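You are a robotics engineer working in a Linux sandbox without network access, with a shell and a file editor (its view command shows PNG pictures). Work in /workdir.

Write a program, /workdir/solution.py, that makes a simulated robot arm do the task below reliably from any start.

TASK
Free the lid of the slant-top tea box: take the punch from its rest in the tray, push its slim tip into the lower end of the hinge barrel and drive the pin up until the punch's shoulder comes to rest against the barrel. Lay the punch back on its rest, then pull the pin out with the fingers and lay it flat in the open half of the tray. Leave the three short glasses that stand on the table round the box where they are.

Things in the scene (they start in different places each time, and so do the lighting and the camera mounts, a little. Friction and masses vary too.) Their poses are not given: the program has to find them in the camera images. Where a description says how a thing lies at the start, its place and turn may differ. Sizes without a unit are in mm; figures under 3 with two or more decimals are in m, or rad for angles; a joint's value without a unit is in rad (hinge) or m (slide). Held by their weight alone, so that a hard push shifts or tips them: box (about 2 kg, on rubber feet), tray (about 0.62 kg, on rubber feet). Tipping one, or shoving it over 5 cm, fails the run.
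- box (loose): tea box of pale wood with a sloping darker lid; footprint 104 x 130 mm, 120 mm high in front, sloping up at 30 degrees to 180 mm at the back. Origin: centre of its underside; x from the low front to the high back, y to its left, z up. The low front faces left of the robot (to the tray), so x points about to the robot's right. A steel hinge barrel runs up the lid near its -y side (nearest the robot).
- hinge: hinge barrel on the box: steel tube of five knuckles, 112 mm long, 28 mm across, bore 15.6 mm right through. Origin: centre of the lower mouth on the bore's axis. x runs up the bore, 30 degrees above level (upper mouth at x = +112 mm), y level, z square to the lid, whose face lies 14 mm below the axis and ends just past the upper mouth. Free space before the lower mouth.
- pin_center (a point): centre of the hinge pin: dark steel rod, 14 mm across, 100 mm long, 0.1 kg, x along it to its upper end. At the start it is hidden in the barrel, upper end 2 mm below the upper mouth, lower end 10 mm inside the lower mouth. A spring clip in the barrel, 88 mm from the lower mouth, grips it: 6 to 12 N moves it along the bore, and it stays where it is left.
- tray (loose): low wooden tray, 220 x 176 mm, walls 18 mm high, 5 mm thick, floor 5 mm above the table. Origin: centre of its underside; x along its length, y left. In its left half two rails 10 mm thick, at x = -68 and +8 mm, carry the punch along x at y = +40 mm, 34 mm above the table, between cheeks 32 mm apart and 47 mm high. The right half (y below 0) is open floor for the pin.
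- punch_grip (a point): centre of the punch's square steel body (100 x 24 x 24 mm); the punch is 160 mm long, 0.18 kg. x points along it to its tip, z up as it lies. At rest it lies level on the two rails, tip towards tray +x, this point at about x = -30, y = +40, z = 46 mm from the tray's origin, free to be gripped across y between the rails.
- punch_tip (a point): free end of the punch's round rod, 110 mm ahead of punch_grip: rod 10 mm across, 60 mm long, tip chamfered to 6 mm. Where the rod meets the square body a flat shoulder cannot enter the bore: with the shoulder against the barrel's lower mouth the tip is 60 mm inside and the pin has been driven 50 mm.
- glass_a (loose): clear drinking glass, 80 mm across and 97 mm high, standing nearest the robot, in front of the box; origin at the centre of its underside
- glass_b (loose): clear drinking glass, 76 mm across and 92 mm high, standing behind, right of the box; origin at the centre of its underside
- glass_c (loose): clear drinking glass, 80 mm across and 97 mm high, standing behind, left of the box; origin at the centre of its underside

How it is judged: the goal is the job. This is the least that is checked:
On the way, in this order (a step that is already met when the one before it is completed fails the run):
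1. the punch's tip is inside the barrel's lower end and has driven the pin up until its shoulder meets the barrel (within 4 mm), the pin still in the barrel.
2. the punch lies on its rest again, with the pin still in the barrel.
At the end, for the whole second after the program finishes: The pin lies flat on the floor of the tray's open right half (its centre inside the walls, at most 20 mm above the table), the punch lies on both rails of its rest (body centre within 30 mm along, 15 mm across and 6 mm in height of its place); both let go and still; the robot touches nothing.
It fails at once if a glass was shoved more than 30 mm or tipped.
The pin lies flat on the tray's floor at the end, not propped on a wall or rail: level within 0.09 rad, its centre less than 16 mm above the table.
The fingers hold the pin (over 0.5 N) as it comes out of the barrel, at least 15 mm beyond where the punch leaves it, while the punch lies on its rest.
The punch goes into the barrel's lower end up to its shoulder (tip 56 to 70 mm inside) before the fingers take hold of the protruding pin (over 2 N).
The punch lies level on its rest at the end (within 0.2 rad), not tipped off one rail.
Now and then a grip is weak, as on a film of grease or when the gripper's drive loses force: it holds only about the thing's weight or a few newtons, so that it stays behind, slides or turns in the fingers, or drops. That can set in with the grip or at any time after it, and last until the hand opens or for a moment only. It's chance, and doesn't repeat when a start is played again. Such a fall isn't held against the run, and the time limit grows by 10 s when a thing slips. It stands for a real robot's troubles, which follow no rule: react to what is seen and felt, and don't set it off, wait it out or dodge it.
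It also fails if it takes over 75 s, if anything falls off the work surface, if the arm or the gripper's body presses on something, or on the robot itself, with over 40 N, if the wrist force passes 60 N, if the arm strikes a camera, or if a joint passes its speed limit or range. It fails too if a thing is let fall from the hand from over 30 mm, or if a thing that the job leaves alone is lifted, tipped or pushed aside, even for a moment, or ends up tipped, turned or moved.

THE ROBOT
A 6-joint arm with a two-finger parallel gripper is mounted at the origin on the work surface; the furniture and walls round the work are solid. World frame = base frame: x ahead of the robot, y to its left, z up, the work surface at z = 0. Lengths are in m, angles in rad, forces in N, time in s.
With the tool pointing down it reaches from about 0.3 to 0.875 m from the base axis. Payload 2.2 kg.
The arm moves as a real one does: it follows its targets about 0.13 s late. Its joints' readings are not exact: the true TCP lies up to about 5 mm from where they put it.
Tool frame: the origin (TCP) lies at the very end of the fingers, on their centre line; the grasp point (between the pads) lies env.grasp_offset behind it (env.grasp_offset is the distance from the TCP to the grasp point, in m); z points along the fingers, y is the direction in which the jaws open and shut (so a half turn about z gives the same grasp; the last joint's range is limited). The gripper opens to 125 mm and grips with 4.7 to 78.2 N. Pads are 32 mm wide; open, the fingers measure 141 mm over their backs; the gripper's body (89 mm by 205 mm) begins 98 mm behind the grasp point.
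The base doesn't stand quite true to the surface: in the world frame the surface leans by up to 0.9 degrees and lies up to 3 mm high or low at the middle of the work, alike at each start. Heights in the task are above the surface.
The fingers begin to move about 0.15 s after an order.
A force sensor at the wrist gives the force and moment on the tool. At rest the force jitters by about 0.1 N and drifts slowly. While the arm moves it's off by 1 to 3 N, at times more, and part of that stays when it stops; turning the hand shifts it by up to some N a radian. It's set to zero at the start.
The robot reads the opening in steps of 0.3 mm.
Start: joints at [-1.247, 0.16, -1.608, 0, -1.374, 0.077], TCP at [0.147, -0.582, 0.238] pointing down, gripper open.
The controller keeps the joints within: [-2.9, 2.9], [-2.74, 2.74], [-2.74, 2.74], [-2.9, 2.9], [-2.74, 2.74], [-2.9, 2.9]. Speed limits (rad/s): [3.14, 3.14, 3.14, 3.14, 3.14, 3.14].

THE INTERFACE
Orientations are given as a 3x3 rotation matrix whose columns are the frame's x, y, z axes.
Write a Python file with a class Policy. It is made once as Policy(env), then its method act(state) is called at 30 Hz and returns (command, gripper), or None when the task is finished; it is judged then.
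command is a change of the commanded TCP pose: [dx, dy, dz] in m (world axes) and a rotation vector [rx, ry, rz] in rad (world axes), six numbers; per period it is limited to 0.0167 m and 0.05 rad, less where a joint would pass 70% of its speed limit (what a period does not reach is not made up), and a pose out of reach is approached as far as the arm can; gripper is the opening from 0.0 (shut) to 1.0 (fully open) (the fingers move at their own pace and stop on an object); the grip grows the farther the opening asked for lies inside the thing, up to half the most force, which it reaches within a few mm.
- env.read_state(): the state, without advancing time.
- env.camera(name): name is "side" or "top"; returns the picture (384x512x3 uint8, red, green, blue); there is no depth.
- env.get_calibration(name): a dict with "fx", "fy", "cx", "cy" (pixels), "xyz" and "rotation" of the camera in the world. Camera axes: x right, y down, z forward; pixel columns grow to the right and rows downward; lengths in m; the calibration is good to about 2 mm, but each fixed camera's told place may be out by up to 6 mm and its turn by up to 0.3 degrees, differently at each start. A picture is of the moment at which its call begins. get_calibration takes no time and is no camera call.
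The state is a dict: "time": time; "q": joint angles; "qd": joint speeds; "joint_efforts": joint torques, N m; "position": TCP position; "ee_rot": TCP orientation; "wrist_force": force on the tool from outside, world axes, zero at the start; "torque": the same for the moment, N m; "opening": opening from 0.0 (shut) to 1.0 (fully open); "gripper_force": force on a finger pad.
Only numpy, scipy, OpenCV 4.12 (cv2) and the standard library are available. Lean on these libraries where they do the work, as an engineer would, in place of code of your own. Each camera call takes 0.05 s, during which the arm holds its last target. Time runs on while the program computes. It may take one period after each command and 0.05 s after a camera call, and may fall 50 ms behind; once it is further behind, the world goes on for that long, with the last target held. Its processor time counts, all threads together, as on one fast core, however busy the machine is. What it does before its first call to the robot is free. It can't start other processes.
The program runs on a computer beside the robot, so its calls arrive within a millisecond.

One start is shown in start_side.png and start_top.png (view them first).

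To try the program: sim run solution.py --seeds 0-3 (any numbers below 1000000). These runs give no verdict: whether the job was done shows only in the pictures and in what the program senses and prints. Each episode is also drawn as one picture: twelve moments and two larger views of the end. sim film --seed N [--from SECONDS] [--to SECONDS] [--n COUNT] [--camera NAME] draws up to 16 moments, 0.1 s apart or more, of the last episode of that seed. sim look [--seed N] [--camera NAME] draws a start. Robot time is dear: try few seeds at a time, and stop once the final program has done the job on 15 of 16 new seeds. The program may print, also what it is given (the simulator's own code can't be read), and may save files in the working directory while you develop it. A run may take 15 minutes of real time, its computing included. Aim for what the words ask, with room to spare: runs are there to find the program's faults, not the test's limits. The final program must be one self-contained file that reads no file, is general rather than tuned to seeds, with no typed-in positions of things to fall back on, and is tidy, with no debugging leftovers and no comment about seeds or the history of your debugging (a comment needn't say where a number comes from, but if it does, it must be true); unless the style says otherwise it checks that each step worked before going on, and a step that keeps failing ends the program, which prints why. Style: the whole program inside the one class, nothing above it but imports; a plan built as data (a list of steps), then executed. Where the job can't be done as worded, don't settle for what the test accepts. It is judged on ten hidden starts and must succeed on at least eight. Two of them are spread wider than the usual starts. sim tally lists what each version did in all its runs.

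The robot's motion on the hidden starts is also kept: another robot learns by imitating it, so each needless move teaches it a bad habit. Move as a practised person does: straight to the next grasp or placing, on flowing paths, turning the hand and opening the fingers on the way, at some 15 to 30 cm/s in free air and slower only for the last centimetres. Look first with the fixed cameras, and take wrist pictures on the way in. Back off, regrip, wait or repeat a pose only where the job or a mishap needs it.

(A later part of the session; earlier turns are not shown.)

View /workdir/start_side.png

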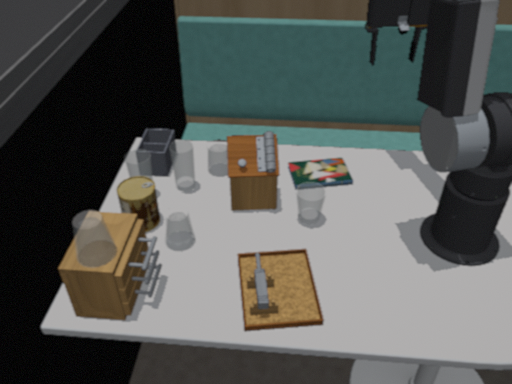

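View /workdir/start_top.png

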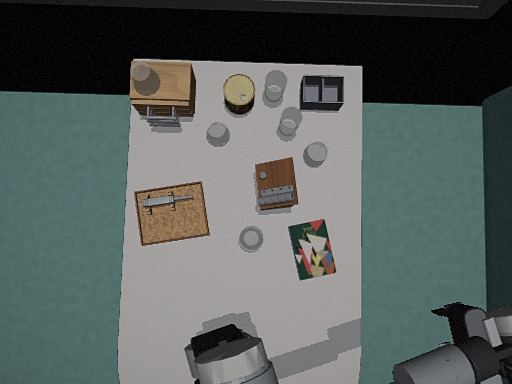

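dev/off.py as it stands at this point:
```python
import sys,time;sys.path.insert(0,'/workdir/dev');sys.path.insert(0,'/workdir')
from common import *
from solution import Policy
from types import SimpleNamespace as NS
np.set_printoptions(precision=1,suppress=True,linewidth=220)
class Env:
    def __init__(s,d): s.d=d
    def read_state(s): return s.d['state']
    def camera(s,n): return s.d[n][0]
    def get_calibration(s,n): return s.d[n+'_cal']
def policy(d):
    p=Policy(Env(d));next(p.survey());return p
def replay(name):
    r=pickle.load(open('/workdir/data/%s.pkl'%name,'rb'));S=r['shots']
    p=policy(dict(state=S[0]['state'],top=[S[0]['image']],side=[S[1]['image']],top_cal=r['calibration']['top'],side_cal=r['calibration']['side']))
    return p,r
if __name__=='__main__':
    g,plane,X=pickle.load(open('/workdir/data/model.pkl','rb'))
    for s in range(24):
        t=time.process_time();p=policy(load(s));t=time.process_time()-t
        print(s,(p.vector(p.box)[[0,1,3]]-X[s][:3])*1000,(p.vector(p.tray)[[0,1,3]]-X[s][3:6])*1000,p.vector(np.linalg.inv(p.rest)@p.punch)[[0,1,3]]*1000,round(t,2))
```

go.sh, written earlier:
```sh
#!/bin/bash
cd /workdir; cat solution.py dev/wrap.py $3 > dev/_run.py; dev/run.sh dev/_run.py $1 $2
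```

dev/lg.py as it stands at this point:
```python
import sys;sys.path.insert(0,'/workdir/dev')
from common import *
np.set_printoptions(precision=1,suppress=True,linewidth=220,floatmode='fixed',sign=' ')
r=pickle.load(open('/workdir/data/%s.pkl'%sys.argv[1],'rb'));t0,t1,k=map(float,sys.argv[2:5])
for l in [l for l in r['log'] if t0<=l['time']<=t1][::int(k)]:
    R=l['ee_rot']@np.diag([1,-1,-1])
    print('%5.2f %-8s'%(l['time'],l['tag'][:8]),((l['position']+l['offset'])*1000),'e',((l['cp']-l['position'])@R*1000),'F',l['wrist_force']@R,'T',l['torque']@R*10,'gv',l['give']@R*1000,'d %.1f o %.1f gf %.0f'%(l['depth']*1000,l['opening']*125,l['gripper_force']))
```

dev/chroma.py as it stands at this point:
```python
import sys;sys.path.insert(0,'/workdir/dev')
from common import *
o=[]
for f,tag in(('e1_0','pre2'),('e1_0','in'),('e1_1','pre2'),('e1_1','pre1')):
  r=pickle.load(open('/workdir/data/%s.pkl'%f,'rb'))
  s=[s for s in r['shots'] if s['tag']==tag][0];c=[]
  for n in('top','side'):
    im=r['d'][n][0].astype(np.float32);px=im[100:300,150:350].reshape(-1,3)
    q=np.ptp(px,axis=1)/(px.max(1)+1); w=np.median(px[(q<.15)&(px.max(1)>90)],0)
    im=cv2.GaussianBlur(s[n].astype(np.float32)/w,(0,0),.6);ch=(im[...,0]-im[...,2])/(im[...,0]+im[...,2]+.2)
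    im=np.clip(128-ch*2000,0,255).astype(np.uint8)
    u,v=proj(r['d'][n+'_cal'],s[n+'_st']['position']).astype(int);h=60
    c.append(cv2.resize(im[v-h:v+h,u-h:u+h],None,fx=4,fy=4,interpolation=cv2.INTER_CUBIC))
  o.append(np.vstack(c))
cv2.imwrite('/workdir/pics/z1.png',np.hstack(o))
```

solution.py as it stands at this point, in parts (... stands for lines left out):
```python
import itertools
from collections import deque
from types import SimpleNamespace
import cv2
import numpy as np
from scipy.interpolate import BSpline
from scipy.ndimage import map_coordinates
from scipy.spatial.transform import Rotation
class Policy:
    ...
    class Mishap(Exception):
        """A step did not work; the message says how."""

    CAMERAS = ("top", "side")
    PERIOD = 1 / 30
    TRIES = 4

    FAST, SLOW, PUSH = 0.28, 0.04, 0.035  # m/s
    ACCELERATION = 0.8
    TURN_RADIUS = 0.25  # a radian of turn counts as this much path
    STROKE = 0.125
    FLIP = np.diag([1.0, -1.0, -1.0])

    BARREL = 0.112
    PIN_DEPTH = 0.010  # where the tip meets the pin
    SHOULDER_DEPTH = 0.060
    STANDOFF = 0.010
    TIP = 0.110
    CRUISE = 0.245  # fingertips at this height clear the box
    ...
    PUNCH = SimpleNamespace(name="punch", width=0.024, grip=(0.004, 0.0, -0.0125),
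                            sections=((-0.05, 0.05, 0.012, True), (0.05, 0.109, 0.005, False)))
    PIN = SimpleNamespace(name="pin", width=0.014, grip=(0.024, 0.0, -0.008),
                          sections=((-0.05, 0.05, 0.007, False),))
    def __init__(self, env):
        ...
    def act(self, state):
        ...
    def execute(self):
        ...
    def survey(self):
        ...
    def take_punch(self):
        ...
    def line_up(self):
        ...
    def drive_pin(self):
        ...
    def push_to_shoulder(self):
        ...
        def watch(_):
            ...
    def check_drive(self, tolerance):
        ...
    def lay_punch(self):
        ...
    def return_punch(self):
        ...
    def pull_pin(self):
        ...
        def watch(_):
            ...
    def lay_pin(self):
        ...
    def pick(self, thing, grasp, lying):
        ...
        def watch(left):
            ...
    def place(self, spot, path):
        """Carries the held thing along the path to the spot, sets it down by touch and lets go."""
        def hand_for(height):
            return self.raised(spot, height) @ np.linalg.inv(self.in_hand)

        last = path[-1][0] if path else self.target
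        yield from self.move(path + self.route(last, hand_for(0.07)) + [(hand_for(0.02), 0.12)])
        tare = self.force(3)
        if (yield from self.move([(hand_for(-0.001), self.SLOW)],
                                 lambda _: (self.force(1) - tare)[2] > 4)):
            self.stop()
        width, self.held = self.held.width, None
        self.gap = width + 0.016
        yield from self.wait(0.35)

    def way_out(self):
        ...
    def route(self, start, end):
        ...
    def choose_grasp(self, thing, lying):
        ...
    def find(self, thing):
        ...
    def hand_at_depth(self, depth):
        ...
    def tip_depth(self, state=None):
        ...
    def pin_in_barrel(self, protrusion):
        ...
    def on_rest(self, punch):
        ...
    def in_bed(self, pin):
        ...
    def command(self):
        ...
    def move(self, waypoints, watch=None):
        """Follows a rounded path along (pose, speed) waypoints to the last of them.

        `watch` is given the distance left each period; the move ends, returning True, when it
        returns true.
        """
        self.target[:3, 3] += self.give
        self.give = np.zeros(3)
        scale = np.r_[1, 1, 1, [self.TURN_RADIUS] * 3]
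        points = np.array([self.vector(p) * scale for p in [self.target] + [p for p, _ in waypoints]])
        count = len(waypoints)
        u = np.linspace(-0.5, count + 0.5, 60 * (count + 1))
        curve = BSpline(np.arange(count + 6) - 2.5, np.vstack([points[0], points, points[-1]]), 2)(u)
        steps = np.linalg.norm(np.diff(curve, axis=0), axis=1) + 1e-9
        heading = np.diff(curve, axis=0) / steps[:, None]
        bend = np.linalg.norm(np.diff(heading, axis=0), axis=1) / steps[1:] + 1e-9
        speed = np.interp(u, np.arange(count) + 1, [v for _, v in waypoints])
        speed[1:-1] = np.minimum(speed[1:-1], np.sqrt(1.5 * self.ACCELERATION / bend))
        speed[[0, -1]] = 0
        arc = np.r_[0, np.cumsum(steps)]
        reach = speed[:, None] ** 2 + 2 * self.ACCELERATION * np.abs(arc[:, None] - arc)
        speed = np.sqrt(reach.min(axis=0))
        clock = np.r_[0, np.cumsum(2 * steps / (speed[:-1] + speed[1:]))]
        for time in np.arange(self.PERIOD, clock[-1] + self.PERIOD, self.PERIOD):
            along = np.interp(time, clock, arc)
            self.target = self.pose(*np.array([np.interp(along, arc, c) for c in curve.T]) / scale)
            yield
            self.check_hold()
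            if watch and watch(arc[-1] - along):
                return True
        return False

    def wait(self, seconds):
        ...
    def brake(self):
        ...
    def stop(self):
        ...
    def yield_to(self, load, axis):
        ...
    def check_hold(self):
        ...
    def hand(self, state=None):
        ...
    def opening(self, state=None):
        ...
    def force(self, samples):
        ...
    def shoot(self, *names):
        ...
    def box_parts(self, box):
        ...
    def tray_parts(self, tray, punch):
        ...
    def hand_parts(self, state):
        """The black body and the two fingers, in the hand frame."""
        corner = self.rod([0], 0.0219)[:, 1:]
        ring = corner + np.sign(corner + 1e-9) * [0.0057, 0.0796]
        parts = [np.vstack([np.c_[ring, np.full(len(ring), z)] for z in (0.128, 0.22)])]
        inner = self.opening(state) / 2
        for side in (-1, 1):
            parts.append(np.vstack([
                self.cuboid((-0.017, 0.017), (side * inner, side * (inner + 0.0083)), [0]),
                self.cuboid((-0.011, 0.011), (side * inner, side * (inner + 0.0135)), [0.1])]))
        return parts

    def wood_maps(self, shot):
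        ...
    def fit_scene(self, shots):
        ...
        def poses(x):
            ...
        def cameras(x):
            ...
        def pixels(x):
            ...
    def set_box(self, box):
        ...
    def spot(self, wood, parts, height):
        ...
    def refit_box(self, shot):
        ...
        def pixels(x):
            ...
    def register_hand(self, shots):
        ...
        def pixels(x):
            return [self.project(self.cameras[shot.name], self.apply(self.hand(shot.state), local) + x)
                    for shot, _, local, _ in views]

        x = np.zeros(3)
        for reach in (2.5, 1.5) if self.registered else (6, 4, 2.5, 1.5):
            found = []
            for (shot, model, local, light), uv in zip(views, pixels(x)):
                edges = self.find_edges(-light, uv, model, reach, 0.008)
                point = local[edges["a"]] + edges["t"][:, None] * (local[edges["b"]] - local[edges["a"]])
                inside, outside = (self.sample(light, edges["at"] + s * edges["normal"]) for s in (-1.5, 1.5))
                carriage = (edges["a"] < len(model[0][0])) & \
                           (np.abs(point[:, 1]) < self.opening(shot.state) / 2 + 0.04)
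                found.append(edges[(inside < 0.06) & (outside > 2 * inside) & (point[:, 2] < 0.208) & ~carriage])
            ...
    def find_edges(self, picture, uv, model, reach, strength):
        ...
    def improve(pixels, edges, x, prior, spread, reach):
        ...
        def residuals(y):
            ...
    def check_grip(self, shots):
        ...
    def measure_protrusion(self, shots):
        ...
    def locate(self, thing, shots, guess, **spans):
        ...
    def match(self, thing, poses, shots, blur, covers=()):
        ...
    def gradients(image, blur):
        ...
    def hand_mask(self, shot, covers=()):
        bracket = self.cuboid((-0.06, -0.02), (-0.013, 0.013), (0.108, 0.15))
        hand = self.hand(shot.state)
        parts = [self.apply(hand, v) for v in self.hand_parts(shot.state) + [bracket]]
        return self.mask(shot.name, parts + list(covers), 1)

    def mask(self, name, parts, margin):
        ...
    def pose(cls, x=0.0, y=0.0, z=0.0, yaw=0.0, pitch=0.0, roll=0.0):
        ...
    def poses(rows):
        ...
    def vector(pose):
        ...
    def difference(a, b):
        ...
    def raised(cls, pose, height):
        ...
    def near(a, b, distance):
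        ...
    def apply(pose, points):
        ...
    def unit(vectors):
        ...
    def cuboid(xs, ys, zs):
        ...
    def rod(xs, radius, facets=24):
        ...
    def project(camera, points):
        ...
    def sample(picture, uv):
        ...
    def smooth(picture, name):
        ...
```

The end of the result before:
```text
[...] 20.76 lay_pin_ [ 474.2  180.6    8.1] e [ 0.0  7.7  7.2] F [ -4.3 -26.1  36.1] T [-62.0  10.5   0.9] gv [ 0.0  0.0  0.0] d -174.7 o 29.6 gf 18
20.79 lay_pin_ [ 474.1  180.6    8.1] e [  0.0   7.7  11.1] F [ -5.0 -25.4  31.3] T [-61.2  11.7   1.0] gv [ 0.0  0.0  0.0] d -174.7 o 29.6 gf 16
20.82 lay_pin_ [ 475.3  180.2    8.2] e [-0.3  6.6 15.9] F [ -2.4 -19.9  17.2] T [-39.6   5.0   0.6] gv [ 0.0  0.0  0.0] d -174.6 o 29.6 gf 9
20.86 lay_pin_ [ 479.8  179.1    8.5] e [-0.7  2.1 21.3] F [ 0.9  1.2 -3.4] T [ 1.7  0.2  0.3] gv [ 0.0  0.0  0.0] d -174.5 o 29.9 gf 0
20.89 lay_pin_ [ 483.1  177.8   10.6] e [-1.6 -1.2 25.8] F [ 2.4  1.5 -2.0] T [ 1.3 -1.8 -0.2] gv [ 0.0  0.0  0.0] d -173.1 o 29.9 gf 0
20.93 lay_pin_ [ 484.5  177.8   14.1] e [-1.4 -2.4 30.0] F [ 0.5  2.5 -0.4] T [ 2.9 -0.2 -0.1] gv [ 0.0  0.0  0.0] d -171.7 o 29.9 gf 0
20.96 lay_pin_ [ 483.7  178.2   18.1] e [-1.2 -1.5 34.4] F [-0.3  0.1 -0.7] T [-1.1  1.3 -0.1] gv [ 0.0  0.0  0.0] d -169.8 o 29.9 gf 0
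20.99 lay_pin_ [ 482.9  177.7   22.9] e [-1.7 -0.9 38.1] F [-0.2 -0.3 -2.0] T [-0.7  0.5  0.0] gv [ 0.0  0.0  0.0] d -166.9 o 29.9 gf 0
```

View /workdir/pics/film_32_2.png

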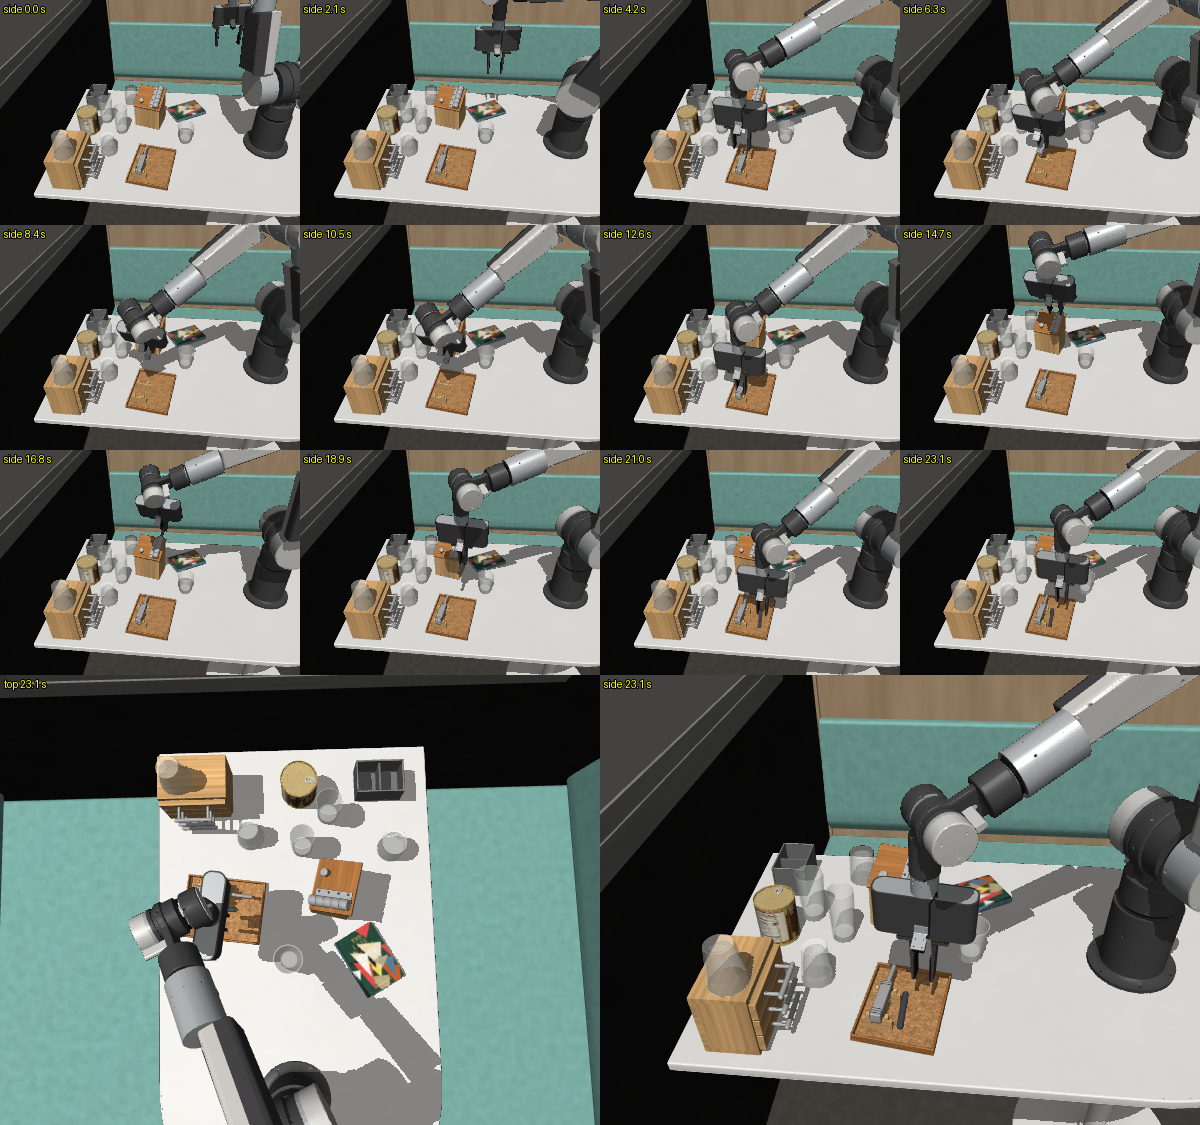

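```bash
cd /workdir; OMP_NUM_THREADS=1 python3 - <<'E'
import sys;sys.path.insert(0,'/workdir/dev')
from off import *
o=[]
for k in range(4):
    p,r=replay('a%d'%k);L=r['log']
    for tag in('lay_punch_back','lay_pin_down'):
        l=[l for l in L if l['tag']==tag and l['wrist_force'][2]>4][0]
        print(k,tag,p.apply(np.linalg.inv(p.tray),l['position']+l['offset'])*1000,'robot z',l['position'][2]*1000,l['torque']@l['ee_rot']*10,l['wrist_force']@l['ee_rot'])
    D=[l for l in L if l['tag'] in('drive_pin','lay_punch_back')];i=np.argmax([l['depth'] for l in D])
    print(' '.join('%.1f:%.2f'%(l['depth']*1000,-(l['torque']@l['ee_rot'])[1]) for l in D[:i+2] if .006<l['depth']<.016 or l['depth']>.055))
    S=[NS(**s) for s in r['shots'][-2:]];p.offset=S[0].offset
    P,sc=p.locate(p.PIN,S,p.bed,x=.02,y=.044,z=.012,yaw=.2);print('pin',p.vector(np.linalg.inv(p.tray)@P)*1000,sc)
    P2,sc=p.locate(p.PUNCH,S,p.rest,x=.02,y=.008,z=.012,yaw=.06);print('punch',p.vector(np.linalg.inv(p.tray)@P2)*1000,sc)
    c=[];Z=6
    for s in S:
        im=cv2.resize(s.image[:,:,::-1],None,fx=Z,fy=Z,interpolation=cv2.INTER_CUBIC)
        for V in [p.apply(P,p.rod([-.05,.05],.007))]+[v for v,_ in p.tray_parts(p.tray,P2)]+[p.apply(p.hand(s.state),v) for v in p.hand_parts(s.state)]: cv2.polylines(im,[cv2.convexHull(np.round((proj(p.cameras[s.name],V)+.5)*Z-.5).astype(np.int32))],True,(0,255,0),1)
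        u,v=(Z*proj(p.cameras[s.name],p.tray[:3,3]+[0,0,.05])).astype(int);c.append(im[v-300:v+300,u-300:u+300])
    o.append(np.vstack(c))
cv2.imwrite('pics/z1.png',np.hstack(o))
E
```

View /workdir/pics/z1.png

```text
0 lay_punch_back [-26.6  40.9  33.9] robot z 35.11033517913124 [-1.5 -0.5  0.3] [-0.5 -0.2 -8.5]
0 lay_pin_down [ 16.4 -42.    8.4] robot z 8.898180004490529 [-1.1 -2.9 -0. ] [ -0.6   1.8 -13.3]
6.5:1.08 7.6:1.09 8.8:1.12 10.0:1.11 11.1:1.12 11.8:1.65 12.0:2.07 12.6:2.09 13.6:2.09 14.9:2.04 55.5:2.16 56.6:2.12 57.7:2.10 58.8:2.09 60.0:2.10 61.0:2.05 61.7:2.05 61.9:2.21 61.9:2.25 61.9:2.26 61.9:2.26 61.9:2.24
pin [ -4.5 -43.5   9.5 -30.    0.    0. ] 0.2572038099169731
punch [-29.   43.   45.5 -15.    0.    0. ] 0.30252503603696823
1 lay_punch_back [-25.8  40.1  34.5] robot z 34.93963237200969 [-0.5 -5.4  0. ] [ -1.9   1.4 -18.7]
1 lay_pin_down [ 16.4 -42.4   9.3] robot z 9.073938218346346 [-10.9   2.5   0.1] [ 0.5  4.3 -9.4]
6.4:1.01 7.6:1.04 8.8:1.04 10.0:1.05 11.2:1.04 12.3:1.06 12.7:1.93 13.6:1.81 14.7:1.83 16.0:1.74 55.4:1.75 56.4:1.75 57.5:1.78 58.5:1.76 59.7:1.73 60.7:1.70 61.3:1.71 61.6:1.72 61.9:1.72 61.9:1.71 61.9:1.71
pin [ -6.  -42.5   4.  -22.5   0.    0. ] 0.26730892434716225
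punch [-31.   44.5  47.  -15.    0.    0. ] 0.2920703738927841
2 lay_punch_back [-26.7  40.9  34.1] robot z 34.17258453649047 [-3.5  1.8  0.2] [ 0.7  1.2 -7.7]
2 lay_pin_down [ 14.2 -42.    9.4] robot z 8.947796671161576 [-10.9   4.1   0.4] [ 1.2  4.  -9.3]
6.2:1.04 7.3:1.03 8.5:1.06 9.7:1.04 10.8:1.03 11.7:1.46 11.9:2.10 12.8:1.97 13.8:2.03 15.2:1.95 55.4:2.02 56.4:1.98 57.5:1.98 58.6:1.96 59.7:1.96 60.7:1.91 61.4:1.92 61.7:1.96 61.8:2.08 61.8:2.06 61.8:2.06 61.8:2.03
pin [-12.   1.   9. 105.   0.   0.] 0.27366330474615097
punch [-28.   43.5  45.   -7.5   0.    0. ] 0.30494361370801926
3 lay_punch_back [-26.   40.   34.7] robot z 35.92247948698653 [-2.9 -5.5  0.1] [ -1.7   2.3 -19.6]
3 lay_pin_down [ 15.9 -42.1   9.5] robot z 9.355223123795003 [-8.6  2.1  0.2] [ 0.6  3.5 -8.5]
6.5:1.07 7.7:1.06 8.9:1.05 10.1:1.05 11.2:1.05 12.2:1.43 12.4:2.06 13.3:1.95 14.5:1.91 15.8:1.85 55.4:1.90 56.4:1.89 57.4:1.91 58.5:1.90 59.7:1.88 60.7:1.84 61.4:1.83 61.7:1.84 61.9:1.83 62.0:1.80 61.9:1.80
pin [  1.5 -40.5   1.  -45.    0.    0. ] 0.26226336136460304
punch [-42.5  40.   57.5   0.    0.    0. ] 0.2366446927189827
```

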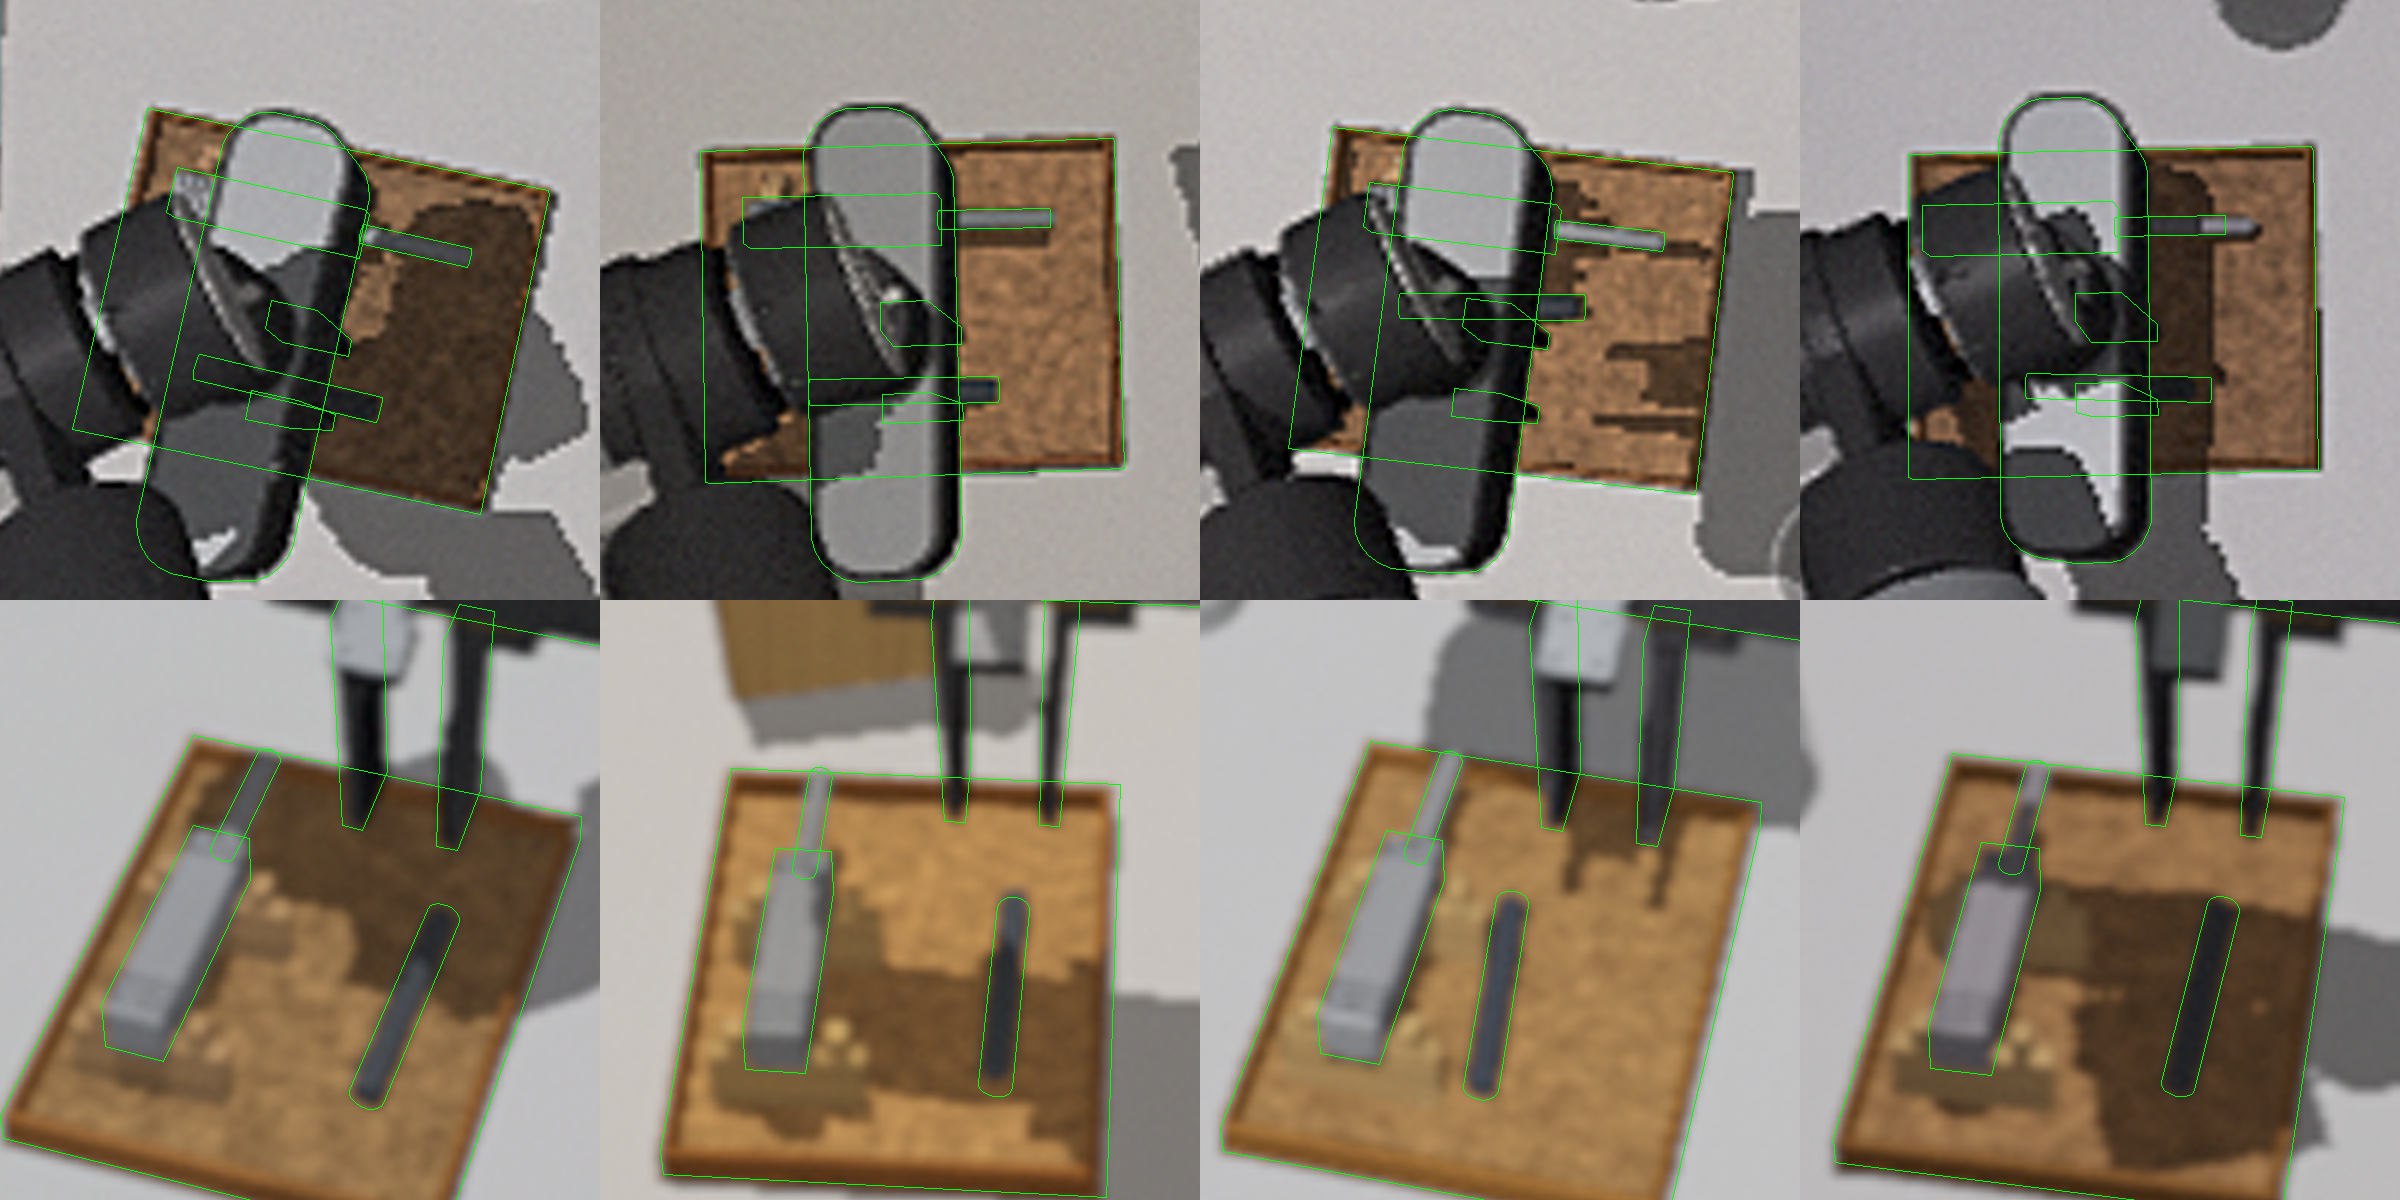

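```bash
cd /workdir; python3 - <<'E'
s=open('solution.py').read()
s=s.replace("for z in (0.128, 0.22)","for z in (0.132, 0.224)").replace("side * (inner + 0.0083)), [0])","side * (inner + 0.0083)), [0.004])").replace("side * (inner + 0.0135)), [0.1])","side * (inner + 0.0135)), [0.104])").replace("point[:, 2] < 0.208","point[:, 2] < 0.212").replace("(0.108, 0.15))","(0.112, 0.154))")
s=s.replace("ACCELERATION = 0.8","ACCELERATION = 0.6")
s=s.replace('''        for time in np.arange(self.PERIOD, clock[-1] + self.PERIOD, self.PERIOD):
            along = np.interp(time, clock, arc)
''','''        times = np.arange(-3 * self.PERIOD, clock[-1] + 4 * self.PERIOD, self.PERIOD)
        for along in np.convolve(np.interp(times, clock, arc), np.full(4, 0.25), "valid")[1:]:
''')
s=s.replace('''        if (yield from self.move([(hand_for(-0.001), self.SLOW)],
                                 lambda _: (self.force(1) - tare)[2] > 4)):
            self.stop()
''','''        down = hand_for(0.0)
        fingertips = self.apply(np.linalg.inv(self.tray), down[:3, 3])[2]
        down = self.raised(down, max(0.0, 0.0062 - fingertips))
        if (yield from self.move([(down, self.SLOW)], lambda _: (self.force(1) - tare)[2] > 4)):
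            self.stop()
            self.target = self.raised(self.target, 0.001)
''')
open('solution.py','w').write(s)
E
cat > dev/probe.py <<'E'
_P=Policy
class Policy(_P):
    def push_to_shoulder(s):
        c=s.hand_at_depth(.008);yield from s.move([(c,.03)]);yield from s.wait(.3);o=[]
        for d in((0,1,0),(0,-1,0),(0,0,1),(0,0,-1)):
            d=np.array(d);yield from s.wait(.2);t0=s.state['torque'].copy()
            hit=yield from s.move([(c@s.pose(*(d*.007)),.005)],lambda _:np.linalg.norm(s.state['torque']-t0)>.13)
            o.append((np.linalg.inv(c)@s.hand())[:3,3]@abs(d)*1000);s.stop()
            yield from s.move([(c,.02)])
        print('   PROBE',np.round(o,1),'centre y %.1f z %.1f'%((o[0]+o[1])/2,(o[2]+o[3])/2))
        s.misses=0
        yield from super().push_to_shoulder()
E
dev/go.sh 4-7 b dev/probe.py | grep -v drawn
```

```text
seed 4: ran (51.98 s, 0.1 s of it while the program computed)
  peaks (forces smoothed over 0.04 s; joint_speed as a share of its limit): {'wrist_N': 11.77, 'joint_speed': 0.24}
  printed:
    0.00 survey the scene
    0.23 take the punch
       offset [-4.6 -4.5 -5.6]
    5.10 line up with the bore
       offset [-4.5 -6.2 -5.1]
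    7.07 drive the pin
       PROBE [ 0.5  0.2 -0.1 -0.1] centre y 0.3 z -0.1
       box [-0.  -1.8 17.4]   protr 9.5 expect 10.9
       box [-0.1 -1.8 16.6]   protr 19.5 expect 24.6
       box [ 0.5 -4.3 39.3]13.8 s: could not drive the pin: the box moves instead of the pin
    13.75 take the punch
       locate punch [-2.   0.  -1.5  7.5 40. ] 0.193
    17.25 line up with the bore
       offset [-4.5 -6.5 -5. ]
    19.28 drive the pin
       PROBE [ 0.2  0.6  1.2 -0.3] centre y 0.4 z 0.5
       box [ 8.3 -5.2 22.7]26.0 s: could not drive the pin: the box moves instead of the pin
    26.00 take the punch
       locate punch [ -2.5  -0.5   3.5  -0.  -10. ] 0.199
    29.43 line up with the bore
       offset [-4.5 -6.4 -5. ]
    31.40 drive the pin
       PROBE [-0.3  0.1  0.3 -0.3] centre y -0.1 z 0.0
       box [ 0.4 -4.7 44.9]37.9 s: could not drive the pin: the box moves instead of the pin
    37.88 take the punch
       locate punch [ -0.5   0.    4.   -7.5 -30. ] 0.204
    41.25 line up with the bore
       offset [-4.6 -6.5 -5. ]
    43.22 drive the pin
       PROBE [-0.4 -0.4 -0.1 -0. ] centre y -0.4 z -0.1
       box [ 0.3 -4.3 38.9]   protr 37.5 expect 32.6
       box [ 0.6 -4.2 40.3]50.6 s: could not drive the pin: the box moves instead of the pin
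    Giving up after 4 tries to drive the pin.
    /workdir/data/r_1799226925169237493.pkl
seed 5: ran (28.63 s, 0.1 s of it while the program computed)
  peaks (forces smoothed over 0.04 s; joint_speed as a share of its limit): {'wrist_N': 22.18, 'joint_speed': 0.27}
  printed:
    0.00 survey the scene
    0.23 take the punch
       offset [-2.5 -4.2 -5.6]
    5.00 line up with the bore
       offset [-2.5 -5.7 -4.1]
    6.93 drive the pin
       PROBE [ 5.7 -0.4  0.4  0.1] centre y 2.6 z 0.2
       box [ 0.2 -0.2  3.2]   protr 10.5 expect 11.4
       box [ 0.1 -0.3  0.1]   protr 20.0 expect 24.9
       box [ 0.1 -0.3  0.9]   protr 36.5 expect 38.6
       box [ 0.1 -0.2  0.9]   protr 47.0 expect 49.8
    14.08 lay the punch back
       locate punch [-1.5  0.   3.   7.5 20. ] 0.213
    17.47 pull the pin
       offset [-2.8 -5.  -4.1]
    22.30 lay the pin down
       locate pin [ 1.   3.5 -0.5 -7.5 20. ] 0.283
    27.1 s: the punch is on its rest and the pin lies in the tray.
    /workdir/data/r_1799226845525267605.pkl
seed 6: ran (28.87 s, 0.13 s of it while the program computed)
  peaks (forces smoothed over 0.04 s; joint_speed as a share of its limit): {'wrist_N': 30.86, 'joint_speed': 0.23}
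  printed:
    0.00 survey the scene
    0.27 take the punch
       offset [-0.1 -2.1 -6. ]
    5.37 line up with the bore
       offset [-0.7 -3.4 -5. ]
    7.67 drive the pin
       PROBE [-0.3 -0.2  0.6  0.3] centre y -0.3 z 0.5
       box [0.3 0.1 6.2]   protr 9.0 expect 10.3
       box [0.2 0.1 4. ]   protr 21.0 expect 23.8
       box [0.2 0.1 3.8]   protr 37.0 expect 37.5
       box [0.2 0.1 3.7]   protr 47.0 expect 49.8
    13.55 lay the punch back
       locate punch [-1.5  0.5  0.5  0.  40. ] 0.223
    17.17 pull the pin
       offset [-1.3 -3.2 -4.5]
    22.37 lay the pin down
       locate pin [  2.    1.   -2.  -22.5  20. ] 0.276
    27.4 s: the punch is on its rest and the pin lies in the tray.
    /workdir/data/r_1799226846196300569.pkl
seed 7: ran (7.82 s, 0.12 s of it while the program computed)
  peaks (forces smoothed over 0.04 s; joint_speed as a share of its limit): {'wrist_N': 2.64, 'joint_speed': 0.25}
  printed:
    0.00 survey the scene
    0.25 take the punch
       offset [-0.6 -2.7 -5.2]
    5.75 line up with the bore
    6.3 s: could not line up with the bore: the punch has left the fingers
    6.42 take the punch
    6.4 s: could not take the punch: not found
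    6.42 take the punch
    6.4 s: could not take the punch: not found
    6.42 take the punch
    6.4 s: could not take the punch: not found
    6.42 take the punch
    6.4 s: could not take the punch: not found
    Giving up after 4 tries to take the punch.
    /workdir/data/r_1799226814011172874.pkl
4 run
```

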